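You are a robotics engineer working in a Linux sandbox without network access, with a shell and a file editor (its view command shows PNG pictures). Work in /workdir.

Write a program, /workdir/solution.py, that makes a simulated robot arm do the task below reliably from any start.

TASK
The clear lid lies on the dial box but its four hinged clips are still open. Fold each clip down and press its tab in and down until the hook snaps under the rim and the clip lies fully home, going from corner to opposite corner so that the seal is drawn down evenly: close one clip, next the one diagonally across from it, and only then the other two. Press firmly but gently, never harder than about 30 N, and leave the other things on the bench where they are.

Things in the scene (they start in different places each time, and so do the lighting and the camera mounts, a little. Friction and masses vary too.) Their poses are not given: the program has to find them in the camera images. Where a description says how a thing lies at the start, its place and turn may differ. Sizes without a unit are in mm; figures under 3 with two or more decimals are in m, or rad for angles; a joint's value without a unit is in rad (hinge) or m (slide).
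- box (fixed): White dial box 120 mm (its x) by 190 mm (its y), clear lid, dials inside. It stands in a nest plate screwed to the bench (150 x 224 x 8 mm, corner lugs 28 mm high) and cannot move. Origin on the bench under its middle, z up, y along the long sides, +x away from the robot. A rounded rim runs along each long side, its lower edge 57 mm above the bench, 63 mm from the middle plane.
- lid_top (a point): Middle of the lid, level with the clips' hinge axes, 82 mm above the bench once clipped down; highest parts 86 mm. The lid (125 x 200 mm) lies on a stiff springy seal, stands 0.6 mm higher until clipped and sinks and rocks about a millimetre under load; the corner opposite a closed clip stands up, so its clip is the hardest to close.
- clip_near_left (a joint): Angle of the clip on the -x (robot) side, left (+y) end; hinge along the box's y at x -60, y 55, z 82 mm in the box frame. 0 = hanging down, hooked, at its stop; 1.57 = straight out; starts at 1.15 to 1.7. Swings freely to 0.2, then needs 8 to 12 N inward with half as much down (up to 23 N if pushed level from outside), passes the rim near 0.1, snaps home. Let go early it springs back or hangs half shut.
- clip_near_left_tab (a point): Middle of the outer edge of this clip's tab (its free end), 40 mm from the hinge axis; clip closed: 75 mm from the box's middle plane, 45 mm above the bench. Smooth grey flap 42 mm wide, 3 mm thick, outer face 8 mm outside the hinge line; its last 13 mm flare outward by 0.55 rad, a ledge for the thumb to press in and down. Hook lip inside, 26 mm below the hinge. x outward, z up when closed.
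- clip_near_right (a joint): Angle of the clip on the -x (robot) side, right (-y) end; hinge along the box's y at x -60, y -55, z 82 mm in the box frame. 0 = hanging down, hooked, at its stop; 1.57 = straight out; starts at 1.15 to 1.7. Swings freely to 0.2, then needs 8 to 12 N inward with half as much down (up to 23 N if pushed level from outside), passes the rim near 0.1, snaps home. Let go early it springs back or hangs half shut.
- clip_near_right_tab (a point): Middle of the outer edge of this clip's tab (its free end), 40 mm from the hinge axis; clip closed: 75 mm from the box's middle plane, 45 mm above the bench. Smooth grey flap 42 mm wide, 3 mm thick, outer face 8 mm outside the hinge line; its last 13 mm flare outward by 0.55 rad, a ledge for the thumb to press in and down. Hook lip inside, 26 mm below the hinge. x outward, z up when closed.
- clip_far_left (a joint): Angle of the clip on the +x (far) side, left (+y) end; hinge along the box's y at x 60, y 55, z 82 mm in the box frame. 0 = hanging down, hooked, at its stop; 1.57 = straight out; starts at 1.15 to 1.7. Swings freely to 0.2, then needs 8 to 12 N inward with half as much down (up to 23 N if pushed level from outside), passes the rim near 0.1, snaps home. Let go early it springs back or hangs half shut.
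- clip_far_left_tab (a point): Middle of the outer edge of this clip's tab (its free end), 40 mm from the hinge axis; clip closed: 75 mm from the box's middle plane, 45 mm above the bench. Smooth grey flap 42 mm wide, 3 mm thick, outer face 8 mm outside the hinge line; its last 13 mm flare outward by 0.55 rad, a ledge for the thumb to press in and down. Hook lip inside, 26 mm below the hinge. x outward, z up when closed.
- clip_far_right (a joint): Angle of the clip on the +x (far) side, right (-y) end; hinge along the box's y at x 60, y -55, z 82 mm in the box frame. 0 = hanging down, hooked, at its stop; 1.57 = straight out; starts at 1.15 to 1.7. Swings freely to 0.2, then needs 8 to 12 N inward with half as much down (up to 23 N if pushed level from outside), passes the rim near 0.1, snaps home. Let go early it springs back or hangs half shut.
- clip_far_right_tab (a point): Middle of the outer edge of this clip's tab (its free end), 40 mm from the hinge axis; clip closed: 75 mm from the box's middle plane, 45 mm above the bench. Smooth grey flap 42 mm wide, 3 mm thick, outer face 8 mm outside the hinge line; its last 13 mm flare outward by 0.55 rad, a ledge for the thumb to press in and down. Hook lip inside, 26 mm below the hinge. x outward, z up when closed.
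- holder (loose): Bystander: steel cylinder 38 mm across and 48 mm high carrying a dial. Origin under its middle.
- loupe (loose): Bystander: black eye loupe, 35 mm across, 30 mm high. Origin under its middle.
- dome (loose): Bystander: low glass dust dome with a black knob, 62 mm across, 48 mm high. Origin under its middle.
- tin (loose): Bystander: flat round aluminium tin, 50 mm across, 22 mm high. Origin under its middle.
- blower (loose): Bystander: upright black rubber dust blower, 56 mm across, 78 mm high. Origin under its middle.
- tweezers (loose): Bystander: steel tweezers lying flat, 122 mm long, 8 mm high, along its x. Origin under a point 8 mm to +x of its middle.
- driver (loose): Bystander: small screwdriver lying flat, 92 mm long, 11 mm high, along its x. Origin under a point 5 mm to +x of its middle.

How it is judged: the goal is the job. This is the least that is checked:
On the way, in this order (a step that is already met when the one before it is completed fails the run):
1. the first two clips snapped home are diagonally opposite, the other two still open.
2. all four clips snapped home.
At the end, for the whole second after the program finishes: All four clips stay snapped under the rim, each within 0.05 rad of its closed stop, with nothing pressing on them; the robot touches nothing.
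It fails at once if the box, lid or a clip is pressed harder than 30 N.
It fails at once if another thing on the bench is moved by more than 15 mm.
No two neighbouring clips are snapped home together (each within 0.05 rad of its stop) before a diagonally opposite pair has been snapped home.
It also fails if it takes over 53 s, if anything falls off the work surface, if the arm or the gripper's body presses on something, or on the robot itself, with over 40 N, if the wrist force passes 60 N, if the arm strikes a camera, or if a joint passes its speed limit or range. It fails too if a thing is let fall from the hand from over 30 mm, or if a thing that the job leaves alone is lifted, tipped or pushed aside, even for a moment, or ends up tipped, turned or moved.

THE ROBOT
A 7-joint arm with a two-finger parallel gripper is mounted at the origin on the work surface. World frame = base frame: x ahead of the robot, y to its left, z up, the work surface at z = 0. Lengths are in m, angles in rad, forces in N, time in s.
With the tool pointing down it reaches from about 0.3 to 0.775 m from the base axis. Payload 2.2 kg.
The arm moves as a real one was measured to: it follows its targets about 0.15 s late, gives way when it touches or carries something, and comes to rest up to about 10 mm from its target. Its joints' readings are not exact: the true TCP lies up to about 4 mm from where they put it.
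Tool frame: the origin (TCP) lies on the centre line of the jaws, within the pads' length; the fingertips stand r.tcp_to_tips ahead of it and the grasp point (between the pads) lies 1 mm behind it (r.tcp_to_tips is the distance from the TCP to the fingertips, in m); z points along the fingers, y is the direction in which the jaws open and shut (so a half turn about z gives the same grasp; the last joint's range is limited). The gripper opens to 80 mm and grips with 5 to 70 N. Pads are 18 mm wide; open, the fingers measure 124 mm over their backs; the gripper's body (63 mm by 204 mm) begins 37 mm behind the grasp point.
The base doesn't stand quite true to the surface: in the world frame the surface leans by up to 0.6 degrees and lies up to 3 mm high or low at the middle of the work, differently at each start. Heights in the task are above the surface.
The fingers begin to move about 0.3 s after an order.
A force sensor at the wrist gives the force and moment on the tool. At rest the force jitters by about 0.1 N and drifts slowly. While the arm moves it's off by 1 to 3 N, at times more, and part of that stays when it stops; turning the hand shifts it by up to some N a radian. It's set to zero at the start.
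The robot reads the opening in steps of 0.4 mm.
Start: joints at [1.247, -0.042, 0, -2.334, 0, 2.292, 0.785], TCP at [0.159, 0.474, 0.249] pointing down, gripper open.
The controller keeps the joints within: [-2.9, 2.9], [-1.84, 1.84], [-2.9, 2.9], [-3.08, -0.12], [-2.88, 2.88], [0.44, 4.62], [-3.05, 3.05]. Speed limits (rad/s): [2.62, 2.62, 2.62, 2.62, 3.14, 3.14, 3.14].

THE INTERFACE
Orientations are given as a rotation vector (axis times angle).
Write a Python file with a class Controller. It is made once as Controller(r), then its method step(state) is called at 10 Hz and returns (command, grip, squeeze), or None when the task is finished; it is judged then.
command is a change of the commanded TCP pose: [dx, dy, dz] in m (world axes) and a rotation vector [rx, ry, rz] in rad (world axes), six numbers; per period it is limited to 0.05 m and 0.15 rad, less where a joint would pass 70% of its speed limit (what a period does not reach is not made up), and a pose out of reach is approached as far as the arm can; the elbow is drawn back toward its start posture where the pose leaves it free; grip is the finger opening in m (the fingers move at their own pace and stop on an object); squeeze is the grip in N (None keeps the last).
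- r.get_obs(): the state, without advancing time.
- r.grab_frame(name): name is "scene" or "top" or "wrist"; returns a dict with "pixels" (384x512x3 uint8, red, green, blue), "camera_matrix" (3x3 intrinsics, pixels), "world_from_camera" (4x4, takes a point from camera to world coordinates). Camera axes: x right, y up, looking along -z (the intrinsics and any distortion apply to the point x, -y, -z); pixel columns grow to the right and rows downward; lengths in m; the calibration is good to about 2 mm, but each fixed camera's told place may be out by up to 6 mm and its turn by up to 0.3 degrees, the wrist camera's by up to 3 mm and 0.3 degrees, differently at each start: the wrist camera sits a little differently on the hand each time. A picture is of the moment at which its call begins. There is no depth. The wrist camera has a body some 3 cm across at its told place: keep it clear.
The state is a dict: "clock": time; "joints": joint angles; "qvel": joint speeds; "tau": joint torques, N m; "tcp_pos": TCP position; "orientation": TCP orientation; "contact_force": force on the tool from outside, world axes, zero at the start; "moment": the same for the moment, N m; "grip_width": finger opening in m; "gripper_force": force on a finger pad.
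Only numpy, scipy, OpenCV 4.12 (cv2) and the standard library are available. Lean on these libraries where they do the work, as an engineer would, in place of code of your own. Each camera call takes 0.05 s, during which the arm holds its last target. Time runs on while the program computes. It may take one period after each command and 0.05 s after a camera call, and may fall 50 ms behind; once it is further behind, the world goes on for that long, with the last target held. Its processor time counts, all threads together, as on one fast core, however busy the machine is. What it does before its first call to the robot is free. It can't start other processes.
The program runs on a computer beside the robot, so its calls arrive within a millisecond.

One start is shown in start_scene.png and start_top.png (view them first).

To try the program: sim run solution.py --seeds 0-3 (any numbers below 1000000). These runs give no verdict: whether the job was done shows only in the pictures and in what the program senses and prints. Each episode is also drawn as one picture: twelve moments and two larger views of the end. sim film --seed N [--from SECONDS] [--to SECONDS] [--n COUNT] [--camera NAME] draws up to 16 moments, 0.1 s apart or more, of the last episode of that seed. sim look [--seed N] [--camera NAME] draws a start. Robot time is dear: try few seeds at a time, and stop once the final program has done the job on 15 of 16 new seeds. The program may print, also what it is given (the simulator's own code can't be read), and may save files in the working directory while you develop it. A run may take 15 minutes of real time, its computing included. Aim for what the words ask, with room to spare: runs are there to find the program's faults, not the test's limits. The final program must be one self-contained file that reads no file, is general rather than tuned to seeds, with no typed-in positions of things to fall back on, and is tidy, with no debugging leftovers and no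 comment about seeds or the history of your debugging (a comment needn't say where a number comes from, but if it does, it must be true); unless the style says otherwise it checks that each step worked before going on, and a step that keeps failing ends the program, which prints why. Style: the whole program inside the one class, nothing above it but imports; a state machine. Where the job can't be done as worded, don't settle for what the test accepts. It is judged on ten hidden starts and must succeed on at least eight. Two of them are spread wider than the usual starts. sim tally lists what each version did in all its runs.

View /workdir/start_scene.png

View /workdir/start_top.png

```bash
cd /workdir; ls -la; sim --help; nproc; python3 -c "import cv2,scipy,sys;print(cv2.__version__,scipy.__version__,sys.version)"
```

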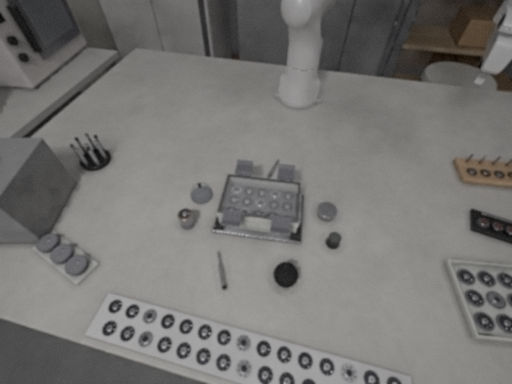

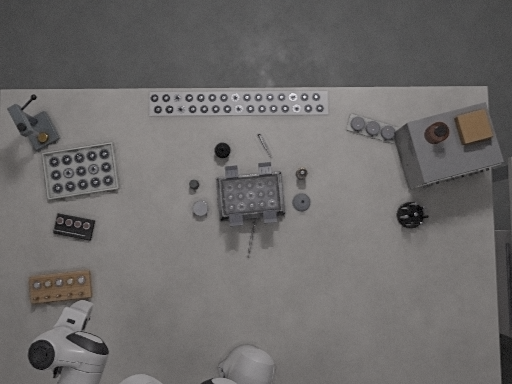

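```text
total 500
drwxr-xr-x  3 agent agent   4096 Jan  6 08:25 .
drwxr-xr-x 23 root  root    4096 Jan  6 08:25 ..
drwxr-xr-x  2 agent agent   4096 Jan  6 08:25 pics
-rw-r--r--  1 agent agent 238122 Jan  1  1970 start_scene.png
-rw-r--r--  1 agent agent 256051 Jan  1  1970 start_top.png
usage: sim [-h] {run,look,film,tally} ...

positional arguments:
  {run,look,film,tally}

options:
  -h, --help            show this help message and exit
4
4.12.0 1.16.1 3.13.15 (main, Aug  5 2026, 12:25:43) [GCC 15.3.0]
```

```bash
cd /workdir; for c in run look film tally; do sim $c --help; done; sim look --seed 1 --camera wrist; sim look --seed 1;  ls pics
```

```bash
cd /workdir; python3 -c "
import cv2
a=cv2.imread('start_top.png')[130:270,180:330];b=cv2.imread('start_scene.png')[150:290,185:335]
cv2.imwrite('z.png',cv2.resize(cv2.hconcat([a,b]),None,fx=5,fy=5,interpolation=cv2.INTER_CUBIC))"
```

View /workdir/z.png

```text
usage: sim run [-h] [--seeds SEEDS] [--film] program

positional arguments:
  program

options:
  -h, --help     show this help message and exit
  --seeds SEEDS
  --film
usage: sim look [-h] [--seed SEED] [--camera CAMERA]

options:
  -h, --help       show this help message and exit
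  --seed SEED
  --camera CAMERA
usage: sim film [-h] [--seed SEED] [--from START] [--to STOP] [--n N]
                [--camera CAMERA]

options:
  -h, --help       show this help message and exit
  --seed SEED
  --from START
  --to STOP
  --n N
  --camera CAMERA
usage: sim tally [-h] [program]

positional arguments:
  program

options:
  -h, --help  show this help message and exit
picture: /workdir/pics/look_1.png
picture: /workdir/pics/look_2.png
look_1.png
look_2.png
```

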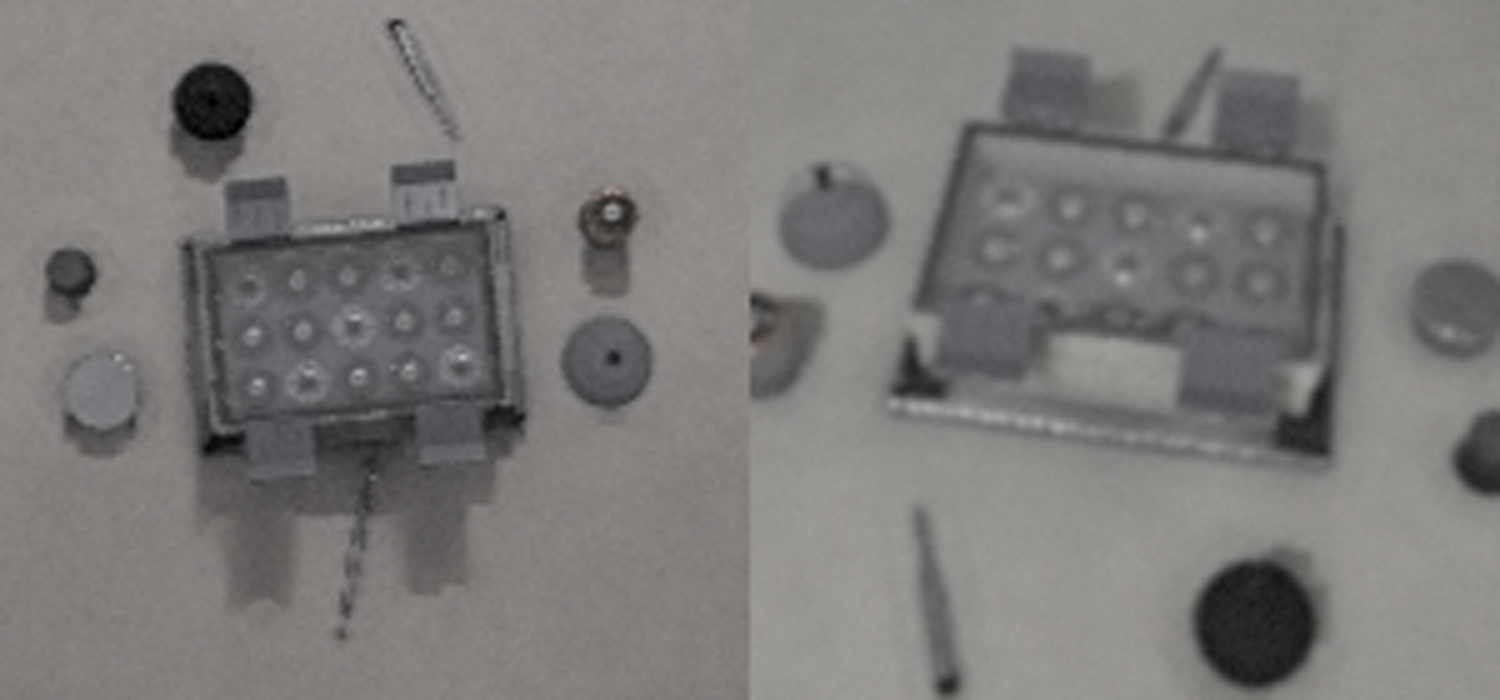

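View /workdir/pics/look_1.png

View /workdir/pics/look_2.png

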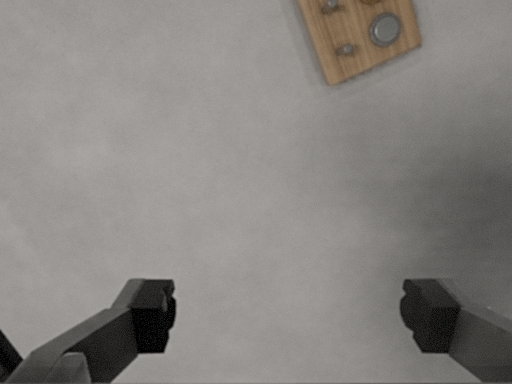

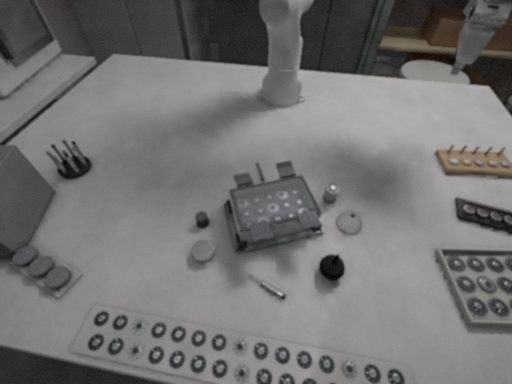

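```bash
cd /workdir; mkdir -p d; cat > probe.py <<'E'
import numpy as np, cv2, pickle, time, os
from scipy.spatial.transform import Rotation as R
class Controller:
    def __init__(s,r):
        s.r=r; s.n=0; s.out=[]
        np.set_printoptions(precision=4,suppress=True)
        o=r.get_obs(); print(o); print(r.tcp_to_tips,[a for a in dir(r) if a[0]!='_'])
        for c in ['top','scene','wrist']:
            f=r.grab_frame(c); print(c,{k:v for k,v in f.items() if k!='pixels'}); s.out.append((c,f,o))
        s.p=np.array(o['tcp_pos']); s.R=R.from_rotvec(o['orientation'])
        s.goals=[(np.array([0.50,0,0.28]),R.from_rotvec([np.pi,0,0]),35),(np.array([0.46,0,0.2]),R.from_rotvec([np.pi,0,0]),55)]
    def step(s,st):
        s.n+=1
        if not s.goals:
            pickle.dump(s.out,open('d/probe%d.pkl'%len(os.listdir('d')),'wb')); return None
        p,Rg,n=s.goals[0]
        d=p-s.p; d*=min(1,0.03/(np.linalg.norm(d)+1e-9)); w=(Rg*s.R.inv()).as_rotvec(); w*=min(1,0.08/(np.linalg.norm(w)+1e-9))
        s.p+=d; s.R=R.from_rotvec(w)*s.R
        print(round(st['clock'],2),s.p,st['tcp_pos'],st['contact_force'],st['grip_width'])
        if s.n==n:
            s.goals.pop(0); print(st)
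            for c in ['wrist','scene']: s.out.append((c,s.r.grab_frame(c),st))
        return np.r_[d,w],0.0,20
E
sim run probe.py --seeds 0
```

```text
seed 0: ran (7.15 s)
  peaks (forces smoothed over 0.04 s; joint_speed as a share of its limit): {'wrist_N': 3.48, 'joint_speed': 0.26}
  printed:
    {'clock': 0.0, 'joints': array([ 1.2469, -0.0427,  0.0001, -2.3374, -0.    ,  2.2922,  0.7854]), 'qvel': array([-0.0032, -0.0017, -0.0026,  0.0003,  0.0017,  0.0049,  0.0005]), 'tau': array([ -0.0551, -27.108 ,  -0.0927,  21.3072,   0.4717,   2.4553,
             0.0411]), 'tcp_pos': array([0.1587, 0.4729, 0.2483]), 'orientation': array([ 2.5493,  1.8334, -0.0032]), 'contact_force': array([0., 0., 0.]), 'moment': array([-0.0016, -0.001 , -0.0024]), 'gripper_force': 0.0, 'grip_width': 0.080514}
    0.008 ['Unreachable', 'get_obs', 'grab_frame', 'tcp_to_tips']
    top {'camera_matrix': array([[518.8714,   0.    , 251.7747],
           [  0.    , 518.8714, 196.5834],
           [  0.    ,   0.    ,   1.    ]]), 'world_from_camera': array([[-0.0073,  0.9954, -0.0959,  0.408 ],
           [-1.    , -0.0078, -0.004 , -0.0399],
           [-0.0047,  0.0959,  0.9954,  1.7635],
           [ 0.    ,  0.    ,  0.    ,  1.    ]])}
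    scene {'camera_matrix': array([[268.1592,   0.    , 253.6727],
           [  0.    , 268.1592, 190.5787],
           [  0.    ,   0.    ,   1.    ]]), 'world_from_camera': array([[-0.2479, -0.7575,  0.6039,  0.9649],
           [ 0.9687, -0.2017,  0.1446,  0.078 ],
           [ 0.0122,  0.6208,  0.7838,  0.6118],
           [ 0.    ,  0.    ,  0.    ,  1.    ]])}
    wrist {'camera_matrix': array([[308.3671,   0.    , 256.0569],
           [  0.    , 308.3671, 188.3963],
           [  0.    ,   0.    ,   1.    ]]), 'world_from_camera': array([[ 0.9483,  0.2999,  0.1037,  0.1694],
           [-0.3173,  0.8963,  0.3098,  0.5441],
           [-0.    , -0.3267,  0.9451,  0.3326],
           [ 0.    ,  0.    ,  0.    ,  1.    ]])}
    0.15 [0.1762 0.4486 0.2499] [0.1587 0.4729 0.2483] [-0.0264  0.1204 -0.0829] 0.080514
    0.25 [0.1938 0.4243 0.2516] [0.159  0.4727 0.2482] [-1.294   0.7804  0.5132] 0.080514
    0.35 [0.2113 0.4    0.2532] [0.1673 0.4655 0.2459] [-2.1359  4.8306  1.341 ] 0.080514
    0.45 [0.2288 0.3757 0.2548] [0.1886 0.4457 0.2435] [0.7517 1.4144 0.8868] 0.080514
    0.55 [0.2464 0.3514 0.2564] [0.2122 0.42   0.2448] [ 0.9858  0.8177 -2.654 ] 0.074466
    0.65 [0.2639 0.3271 0.2581] [0.2314 0.394  0.2482] [0.4245 1.7136 0.0674] 0.064638
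    0.75 [0.2814 0.3028 0.2597] [0.2472 0.3688 0.2514] [-2.0501 -1.8805  1.433 ] 0.054810000000000005
    0.85 [0.2989 0.2785 0.2613] [0.263  0.3439 0.2536] [ 0.7936 -2.1252  0.3368] 0.044982
    0.95 [0.3165 0.2542 0.263 ] [0.28   0.3189 0.2552] [-0.0409 -1.9148 -1.2368] 0.034776
    1.05 [0.334  0.23   0.2646] [0.2976 0.2939 0.2568] [ 1.0151 -0.2639  0.6171] 0.024948
    1.15 [0.3515 0.2057 0.2662] [0.3151 0.269  0.2585] [ 2.2231 -0.4799 -0.044 ] 0.014742000000000002
    1.25 [0.3691 0.1814 0.2678] [0.3323 0.2443 0.2603] [ 0.8045 -0.5268 -0.0348] 0.004914
    1.35 [0.3866 0.1571 0.2695] [0.3491 0.2194 0.2619] [ 0.9139  0.7475 -2.1417] 0.000756
    1.45 [0.4041 0.1328 0.2711] [0.3648 0.194  0.2627] [ 1.6381 -2.8854 -0.4791] 0.000378
    1.55 [0.4217 0.1085 0.2727] [0.3803 0.169  0.2653] [ 1.5421 -0.1306  0.2112] 0.000378
    1.65 [0.4392 0.0842 0.2744] [0.3954 0.1441 0.2697] [ 1.9149 -0.399   2.0544] 0.000378
    1.75 [0.4567 0.0599 0.276 ] [0.4108 0.1194 0.2738] [ 1.6398 -0.5088 -0.1173] 0.000378
    1.85 [0.4743 0.0356 0.2776] [0.427  0.0946 0.2764] [ 2.7806 -2.3024 -0.5751] 0.000378
    1.95 [0.4918 0.0114 0.2792] [0.4437 0.0704 0.2781] [ 3.7547 -2.0405 -0.5225] 0.000378
    2.05 [0.5  0.   0.28] [0.4609 0.0457 0.2794] [ 3.7183 -1.463   0.4194] 0.000378
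    2.15 [0.5  0.   0.28] [0.478  0.0205 0.281 ] [ 1.4626 -1.8067 -0.4624] 0.000378
    2.25 [0.5  0.   0.28] [0.4914 0.0014 0.2814] [ 3.3995 -4.1404  1.3924] 0.000378
    2.35 [0.5  0.   0.28] [ 0.498  -0.0047  0.2798] [ 2.7009 -3.4173 -0.0913] 0.000378
    2.45 [0.5  0.   0.28] [ 0.4996 -0.0017  0.278 ] [ 1.9661 -1.2396 -0.4903] 0.000378
    2.55 [0.5  0.   0.28] [0.4994 0.0015 0.2779] [ 1.6139 -1.4327 -0.1174] 0.000378
    2.65 [0.5  0.   0.28] [0.4993 0.0015 0.2782] [ 2.2211 -1.7599  0.0446] 0.000378
    2.75 [0.5  0.   0.28] [0.4993 0.0003 0.2785] [ 1.7508 -1.7413 -0.3599] 0.000378
    2.85 [0.5  0.   0.28] [ 0.4992 -0.0002  0.2787] [ 1.6982 -2.2387 -0.0018] 0.000378
    2.95 [0.5  0.   0.28] [0.4992 0.     0.2789] [ 1.9249 -1.8623 -0.0655] 0.000378
    3.05 [0.5  0.   0.28] [0.4991 0.0003 0.2791] [ 1.9449 -2.0227  0.007 ] 0.000378
    3.15 [0.5  0.   0.28] [0.499  0.0003 0.2793] [ 2.0949 -1.9207 -0.5176] 0.000378
    3.25 [0.5  0.   0.28] [0.499  0.0002 0.2794] [ 2.0279 -2.0485  0.1002] 0.000378
    3.35 [0.5  0.   0.28] [0.499  0.0001 0.2796] [ 1.9496 -2.0426  0.2666] 0.000378
    3.45 [0.5  0.   0.28] [0.4989 0.0001 0.2797] [ 1.8988 -1.9017 -0.0785] 0.000378
    3.55 [0.5  0.   0.28] [0.4989 0.0001 0.2799] [ 2.0337 -2.0791  0.0288] 0.000378
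    {'clock': 3.55, 'joints': array([ 0.3   , -0.1033, -0.2919, -2.3184, -0.0556,  2.2386,  0.8378]), 'qvel': array([-0.1047,  0.0018,  0.0987,  0.0021,  0.0104, -0.0015, -0.008 ]), 'tau': array([ -1.0673, -24.1465,   1.5116,  22.6836,   1.4667,   1.7627,
            -0.3734]), 'tcp_pos': array([0.4989, 0.0001, 0.2799]), 'orientation': array([ 3.1277, -0.0143,  0.0314]), 'contact_force': array([ 2.0337, -2.0791,  0.0288]), 'moment': array([-0.0157, -0.0575, -0.026 ]), 'gripper_force': 0.0, 'grip_width': 0.000378}
    3.75 [0.4866 0.     0.2532] [0.4988 0.     0.28  ] [ 1.9436 -1.8743 -0.3136] 0.000378
    3.85 [0.4732 0.     0.2263] [0.4987 0.     0.2797] [ 2.933  -1.9197  1.6651] 0.000378
    3.95 [0.46 0.   0.2 ] [0.4911 0.0001 0.269 ] [ 2.8313 -1.0493  1.6779] 0.000378
    4.05 [0.46 0.   0.2 ] [0.4769 0.0003 0.2428] [ 2.6368 -2.2461  1.0935] 0.000378
    4.15 [0.46 0.   0.2 ] [0.4622 0.0003 0.2119] [ 1.4002 -3.6448 -2.9557] 0.000378
    4.25 [0.46 0.   0.2 ] [0.4543 0.0002 0.1939] [ 0.513  -2.6482 -2.5498] 0.000378
    4.35 [0.46 0.   0.2 ] [0.4559 0.0002 0.1935] [ 1.8974 -2.3755 -0.679 ] 0.000378
    4.45 [0.46 0.   0.2 ] [0.458  0.     0.1959] [ 2.2983 -1.52   -0.1854] 0.000378
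    4.55 [0.46 0.   0.2 ] [ 0.4584 -0.0001  0.1966] [ 2.1243 -1.6836  0.2015] 0.000378
    4.65 [0.46 0.   0.2 ] [ 0.4584 -0.0001  0.1967] [ 1.9987 -1.7344 -0.1543] 0.000378
    4.75 [0.46 0.   0.2 ] [0.4584 0.     0.1967] [ 1.8185 -2.199   0.3299] 0.000378
    4.85 [0.46 0.   0.2 ] [0.4584 0.0001 0.1967] [ 1.8621 -2.158  -0.1987] 0.000378
    4.95 [0.46 0.   0.2 ] [0.4584 0.     0.1968] [ 1.9306 -1.7635 -0.0751] 0.000378
    5.05 [0.46 0.   0.2 ] [0.4584 0.     0.1968] [ 1.5448 -1.9596  0.0475] 0.000378
    5.15 [0.46 0.   0.2 ] [0.4584 0.     0.1968] [ 1.5889 -1.8972 -0.2049] 0.000378
    5.25 [0.46 0.   0.2 ] [0.4585 0.     0.1969] [ 1.6092 -2.3155 -0.1067] 0.000378
    5.35 [0.46 0.   0.2 ] [0.4585 0.     0.1969] [ 1.9612 -1.6396  0.3706] 0.000378
    5.45 [0.46 0.   0.2 ] [0.4585 0.     0.1969] [ 1.7361 -1.8622  0.0703] 0.000378
    5.55 [0.46 0.   0.2 ] [0.4585 0.     0.1969] [ 1.8625 -2.0642  0.2909] 0.000378
    5.65 [0.46 0.   0.2 ] [0.4585 0.0001 0.1969] [ 1.6047 -1.8148  0.1553] 0.000378
    {'clock': 5.65, 'joints': array([ 0.1544, -0.0523, -0.151 , -2.5012, -0.0377,  2.4298,  0.8261]), 'qvel': array([-0.05  , -0.0037,  0.0472,  0.001 ,  0.0036,  0.0003, -0.0071]), 'tau': array([ -1.062 , -26.6059,   0.9507,  20.3059,   1.3626,   3.2567,
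            -0.3687]), 'tcp_pos': array([0.4585, 0.0001, 0.1969]), 'orientation': array([ 3.1245, -0.0128, -0.0301]), 'contact_force': array([ 1.6047, -1.8148,  0.1553]), 'moment': array([-0.013 , -0.116 , -0.0153]), 'gripper_force': 0.0, 'grip_width': 0.000378}
seed 0 drawn, picture: /workdir/pics/film_1_0.png
1 run
```

```bash
cd /workdir; python3 -c "
import cv2,pickle,numpy as np
from scipy.spatial.transform import Rotation as R
np.set_printoptions(precision=4,suppress=True)
o=pickle.load(open('d/probe0.pkl','rb'))
for c,f,s in o:
  if c=='wrist':
    T=np.eye(4);T[:3,:3]=R.from_rotvec(s['orientation']).as_matrix();T[:3,3]=s['tcp_pos'];print(np.linalg.inv(T)@f['world_from_camera'])
im=[cv2.resize(f['pixels'][...,::-1],None,fx=1.7,fy=1.7,interpolation=cv2.INTER_CUBIC) for c,f,s in o[3:]]
cv2.imwrite('z.png',cv2.vconcat([cv2.hconcat(im[:2]),cv2.hconcat(im[2:])]))"
```

View /workdir/z.png

```text
[[ 0.0009  0.9459  0.3243  0.0707]
 [ 1.     -0.0009 -0.0003 -0.0126]
 [ 0.      0.3243 -0.9459 -0.0845]
 [ 0.      0.      0.      1.    ]]
[[ 0.0009  0.9459  0.3244  0.0707]
 [ 1.     -0.0008 -0.0003 -0.0126]
 [ 0.      0.3244 -0.9459 -0.0845]
 [ 0.      0.      0.      1.    ]]
[[ 0.0009  0.9459  0.3244  0.0707]
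 [ 1.     -0.0009 -0.0003 -0.0126]
 [ 0.      0.3244 -0.9459 -0.0845]
 [ 0.      0.      0.      1.    ]]
```

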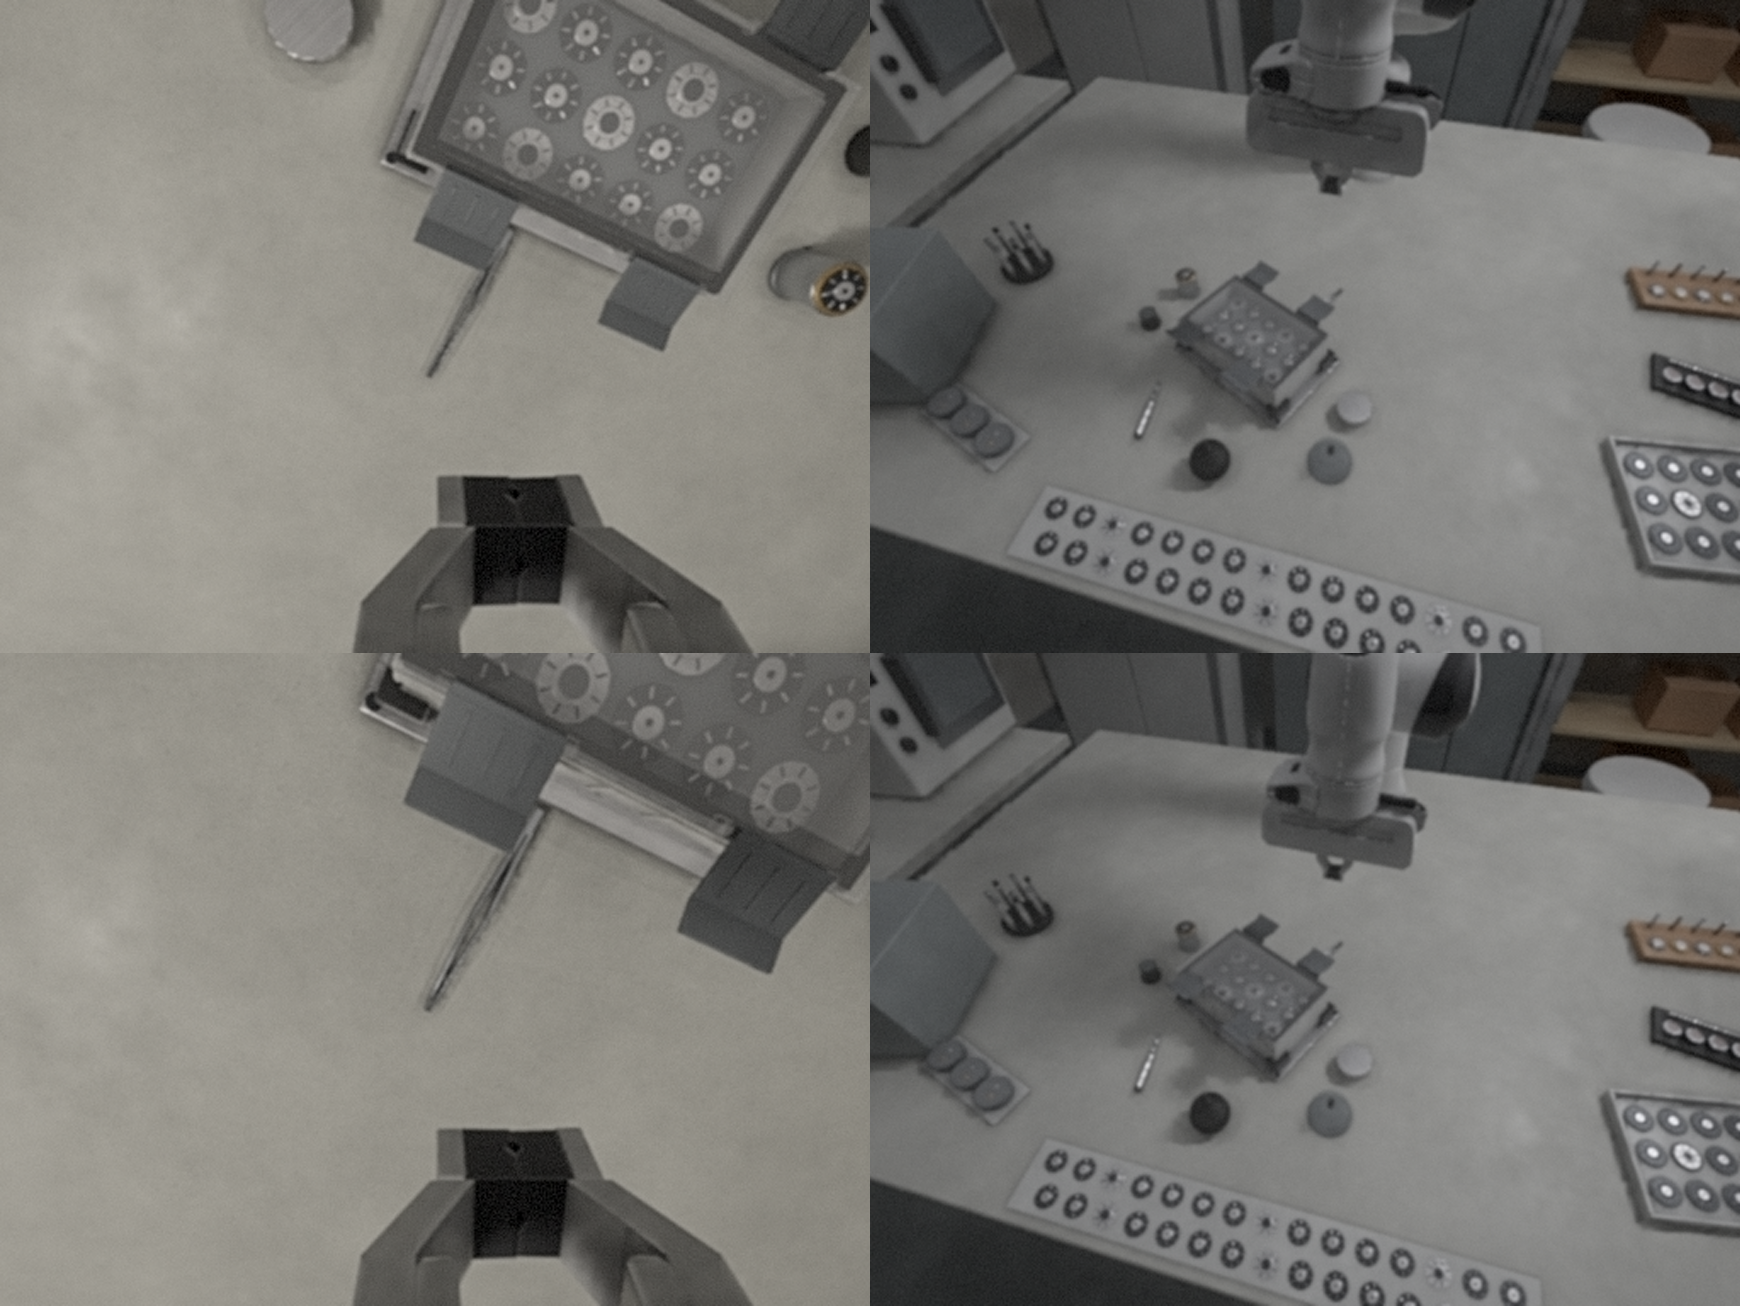

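```bash
cd /workdir; mkdir -p tops; for s in $(seq 0 23); do p=$(sim look --seed $s --camera top | awk '{print $2}'); cp $p tops/$s.png; done; python3 -c "
import cv2
im=[cv2.resize(cv2.imread(f'tops/{i}.png')[90:300,140:370],None,fx=1.4,fy=1.4,interpolation=cv2.INTER_CUBIC) for i in range(24)]
cv2.imwrite('z.png',cv2.vconcat([cv2.hconcat(im[i:i+6]) for i in range(0,24,6)]))"
```

View /workdir/z.png

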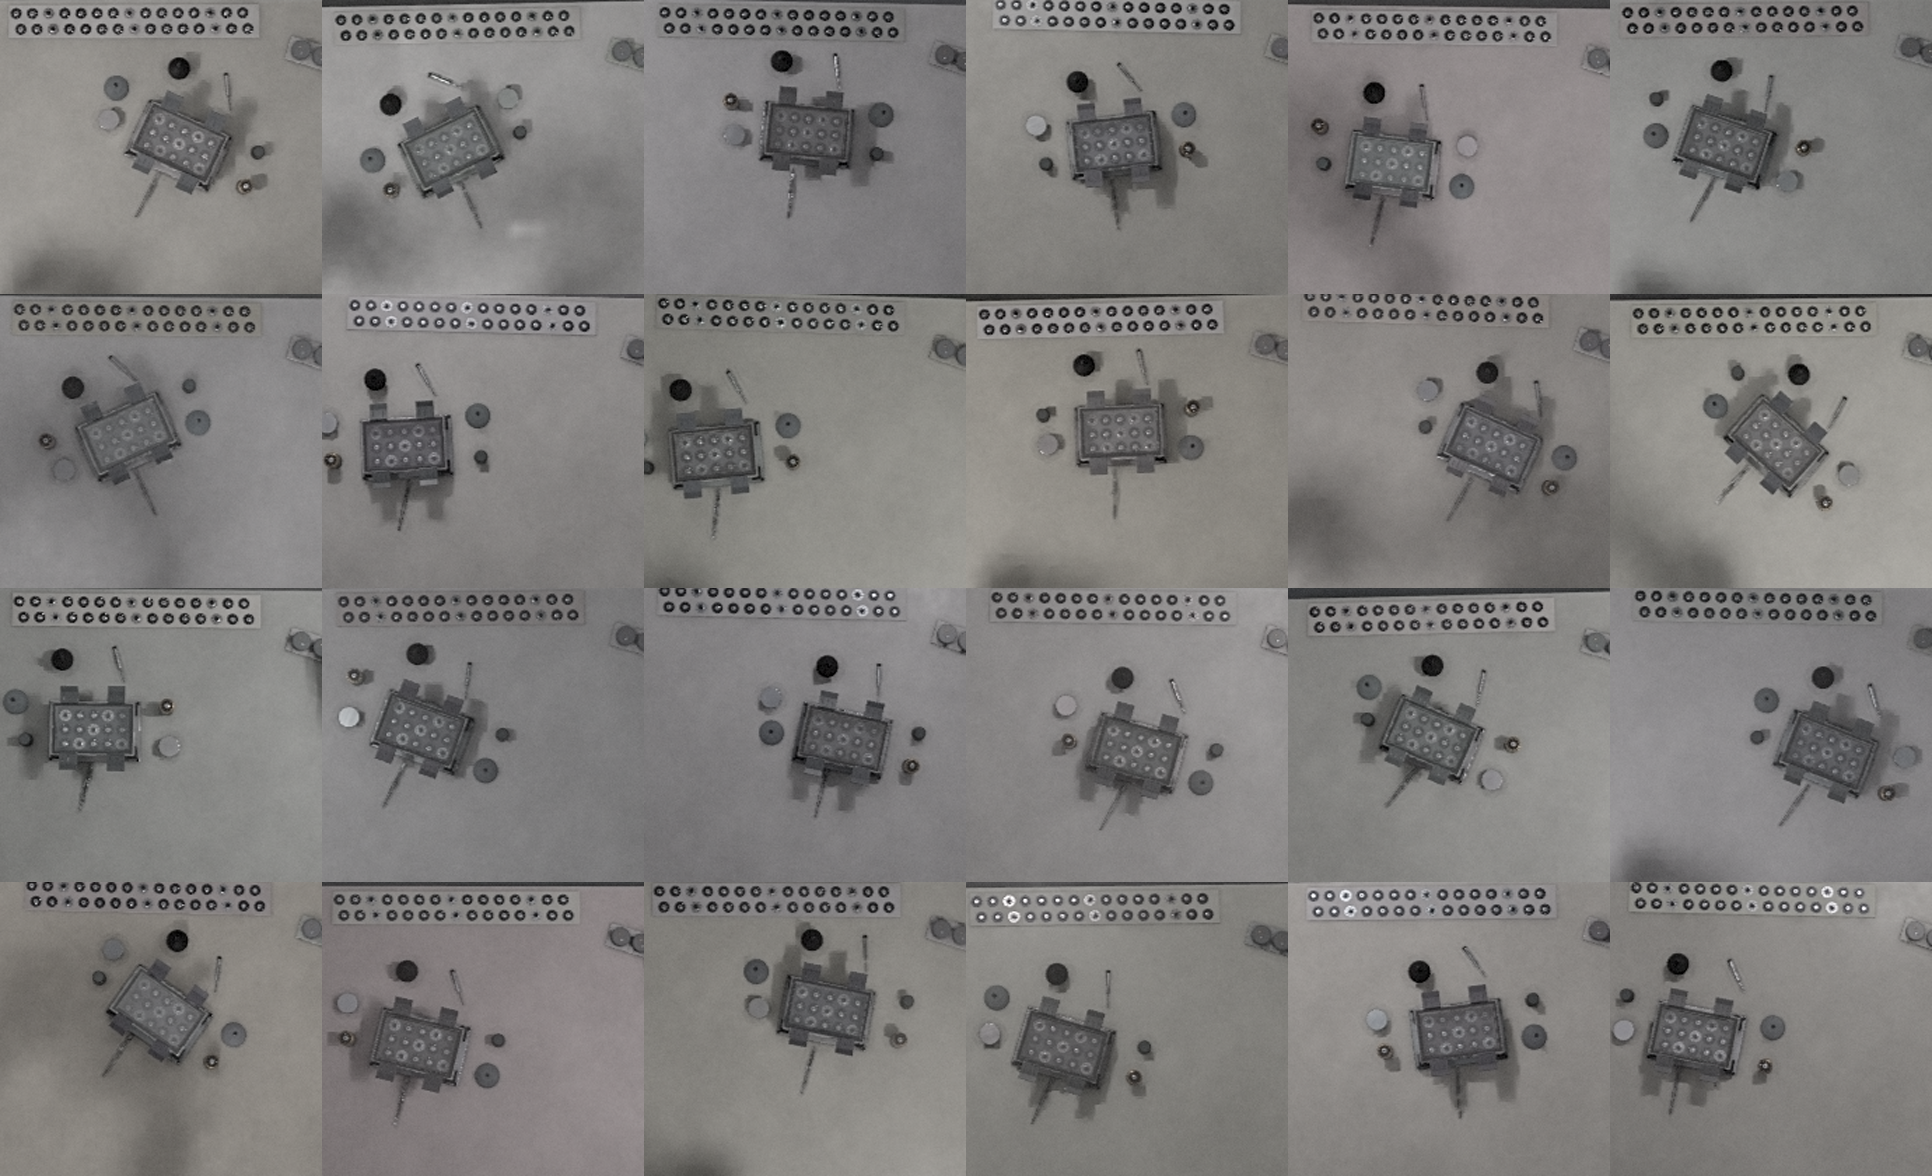

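```bash
cd /workdir; cat > vis.py <<'E'
import numpy as np, cv2
def project(f,P):
    T=f['world_from_camera'];K=f['camera_matrix']
    c=(P-T[:3,3])@T[:3,:3]*[1,-1,-1]
    return (c@K.T)[...,:2]/c[...,2:]
def coarse(f):
    res=0.003
    xs=np.arange(0.22,0.86,res); ys=np.arange(-0.46,0.46,res)
    X,Y=np.meshgrid(xs,ys,indexing='ij')
    uv=project(f,np.stack([X,Y,np.full_like(X,0.082)],-1)).astype(np.float32)
    g=cv2.cvtColor(f['pixels'],cv2.COLOR_RGB2GRAY).astype(np.float32)
    plan=np.log(cv2.remap(g,uv,None,cv2.INTER_LINEAR,borderMode=cv2.BORDER_REPLICATE)+10)
    def bp(a): return cv2.GaussianBlur(a,(0,0),1)-cv2.GaussianBlur(a,(0,0),6)
    plan=bp(plan)
    h=45
    U,V=np.mgrid[-h:h+1,-h:h+1]*res
    best=[]
    for yaw in np.radians(np.arange(-90,90,3)):
        x=abs(U*np.cos(yaw)+V*np.sin(yaw)); y=abs(-U*np.sin(yaw)+V*np.cos(yaw))
        lid=(x<0.0625)&(y<0.1); inner=(x<0.052)&(y<0.088); clip=(x>0.055)&(x<0.098)&(abs(y-0.055)<0.021)
        t=bp((-1.0*(lid|clip)+0.5*inner).astype(np.float32))
        _,s,_,(j,i)=cv2.minMaxLoc(cv2.matchTemplate(plan,t,cv2.TM_CCOEFF_NORMED))
        best.append((s,xs[i+h],ys[j+h],yaw))
    return max(best),best
if __name__=='__main__':
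    import pickle,time
    f=dict(pickle.load(open('d/probe0.pkl','rb'))[0][1]); im=[]
    for i in range(24):
        a=cv2.imread(f'tops/{i}.png'); f['pixels']=a[...,::-1].copy(); t=time.process_time()
        (s,x,y,yaw),b=coarse(f)
        print(i,np.round([s,x,y,np.degrees(yaw),max(q[0] for q in b if np.hypot(q[1]-x,q[2]-y)>.05 or abs(q[3]-yaw)>.3),time.process_time()-t],3))
        P=np.array([[1,1],[1,-1],[-1,-1],[-1,1]])*[.0625,.1]@np.array([[np.cos(yaw),np.sin(yaw)],[-np.sin(yaw),np.cos(yaw)]])+[x,y]
        cv2.polylines(a,[np.int32(project(f,np.c_[P,[.082]*4])*16)],True,(0,0,255),1,cv2.LINE_AA,4)
        im.append(cv2.resize(a[110:270,150:360],None,fx=1.4,fy=1.4))
    cv2.imwrite('z.png',cv2.vconcat([cv2.hconcat(im[i:i+6]) for i in range(0,24,6)]))
E
python3 vis.py
```

View /workdir/z.png

```text
0 [  0.388   0.586  -0.091 -27.      0.292   0.125]
1 [ 0.333  0.577  0.032 24.     0.323  0.076]
2 [ 0.453  0.613 -0.055 -3.     0.3    0.079]
3 [ 0.327  0.586 -0.019  9.     0.31   0.076]
4 [ 0.471  0.544  0.095 -9.     0.329  0.08 ]
5 [  0.437   0.583   0.062 -21.      0.288   0.081]
6 [ 0.367  0.598  0.035 24.     0.324  0.078]
7 [0.354 0.568 0.137 6.    0.338 0.08 ]
8 [0.395 0.55  0.173 6.    0.344 0.076]
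9 [  0.337   0.667   0.059 -39.      0.293   0.077]
10 [  0.339   0.565  -0.148 -27.      0.31    0.078]
11 [  0.454   0.574  -0.055 -42.      0.307   0.075]
12 [ 0.39   0.595  0.122 -3.     0.33   0.077]
13 [  0.466   0.592   0.101 -21.      0.296   0.077]
14 [  0.354   0.571  -0.124 -18.      0.306   0.079]
15 [  0.46    0.541  -0.061 -18.      0.29    0.078]
16 [ 3.43e-01  5.77e-01  5.00e-03 -2.40e+01  3.28e-01  7.70e-02]
17 [  0.496   0.538  -0.178 -21.      0.313   0.081]
18 [  0.314   0.697  -0.112 -18.      0.313   0.08 ]
19 [  0.49    0.541   0.113 -15.      0.29    0.079]
20 [  0.508   0.625  -0.094 -12.      0.3     0.079]
21 [  0.435   0.535   0.104 -15.      0.306   0.078]
22 [ 0.346  0.571 -0.073 12.     0.313  0.079]
23 [  0.357   0.562   0.143 -15.      0.304   0.08 ]
```

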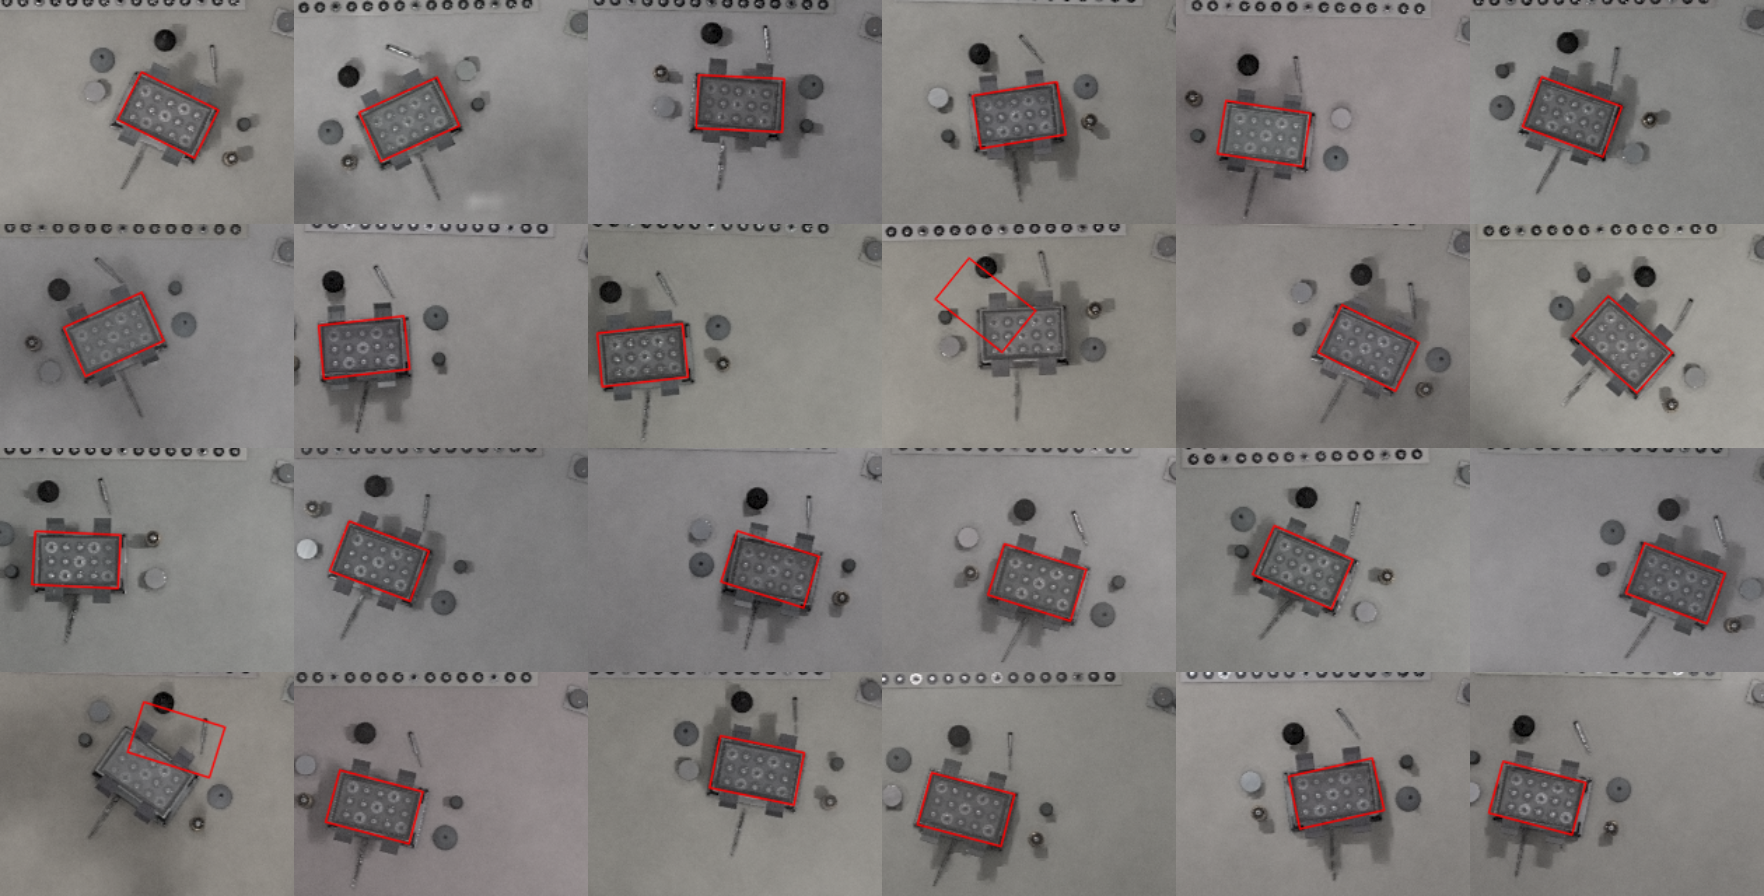

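```bash
cd /workdir; python3 - <<'E'
s=open('vis.py').read()
a=s.index("    g=cv2.cvtColor"); b=s.index("    h=45")
s=s[:a]+'''    g=cv2.remap(cv2.cvtColor(f['pixels'],cv2.COLOR_RGB2GRAY),uv,None,cv2.INTER_LINEAR,borderMode=cv2.BORDER_REPLICATE)
    bench=cv2.medianBlur(g,121).astype(np.float32)
    g=cv2.GaussianBlur(g.astype(np.float32),(0,0),0.8)
    plan=np.clip((1-g/bench-0.04)/0.15,0,1).astype(np.float32)
    def bp(a): return cv2.GaussianBlur(a,(0,0),1)-0.8*cv2.GaussianBlur(a,(0,0),10)
    plan=bp(plan)
'''+s[b:]
s=s.replace("(-1.0*(lid|clip)+0.5*inner)","(1.0*(lid|clip)-0.4*inner)").replace("lid=(x<0.0625)&(y<0.1)","lid=(x<0.065)&(y<0.105)").replace("(x<0.052)&(y<0.088)","(x<0.046)&(y<0.082)")
open('vis.py','w').write(s)
E
python3 vis.py
```

View /workdir/z.png

```text
0 [  0.468   0.589  -0.085 -24.      0.364   0.155]
1 [ 0.461  0.574  0.032 24.     0.403  0.108]
2 [ 0.582  0.613 -0.049 -6.     0.447  0.097]
3 [ 0.484  0.586 -0.013  6.     0.361  0.082]
4 [ 0.584  0.544  0.092 -9.     0.367  0.084]
5 [  0.481   0.58    0.068 -21.      0.367   0.083]
6 [ 0.524  0.595  0.038 24.     0.344  0.081]
7 [0.552 0.568 0.134 6.    0.408 0.082]
8 [0.475 0.547 0.167 3.    0.409 0.082]
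9 [ 0.514  0.598 -0.025  3.     0.396  0.082]
10 [  0.501   0.568  -0.142 -24.      0.481   0.081]
11 [  0.462   0.568  -0.055 -42.      0.351   0.083]
12 [0.495 0.592 0.116 0.    0.391 0.082]
13 [  0.449   0.589   0.104 -21.      0.36    0.081]
14 [  0.568   0.568  -0.13  -15.      0.394   0.083]
15 [  0.546   0.541  -0.061 -18.      0.381   0.082]
16 [ 5.07e-01  5.77e-01 -1.00e-03 -2.40e+01  3.75e-01  8.30e-02]
17 [  0.452   0.535  -0.169 -21.      0.362   0.084]
18 [  0.434   0.619  -0.037 -36.      0.356   0.083]
19 [  0.504   0.544   0.11  -15.      0.4     0.084]
20 [  0.488   0.619  -0.097 -12.      0.377   0.084]
21 [  0.552   0.538   0.104 -15.      0.418   0.085]
22 [ 0.5    0.574 -0.07   9.     0.358  0.082]
23 [  0.535   0.559   0.137 -12.      0.361   0.083]
```

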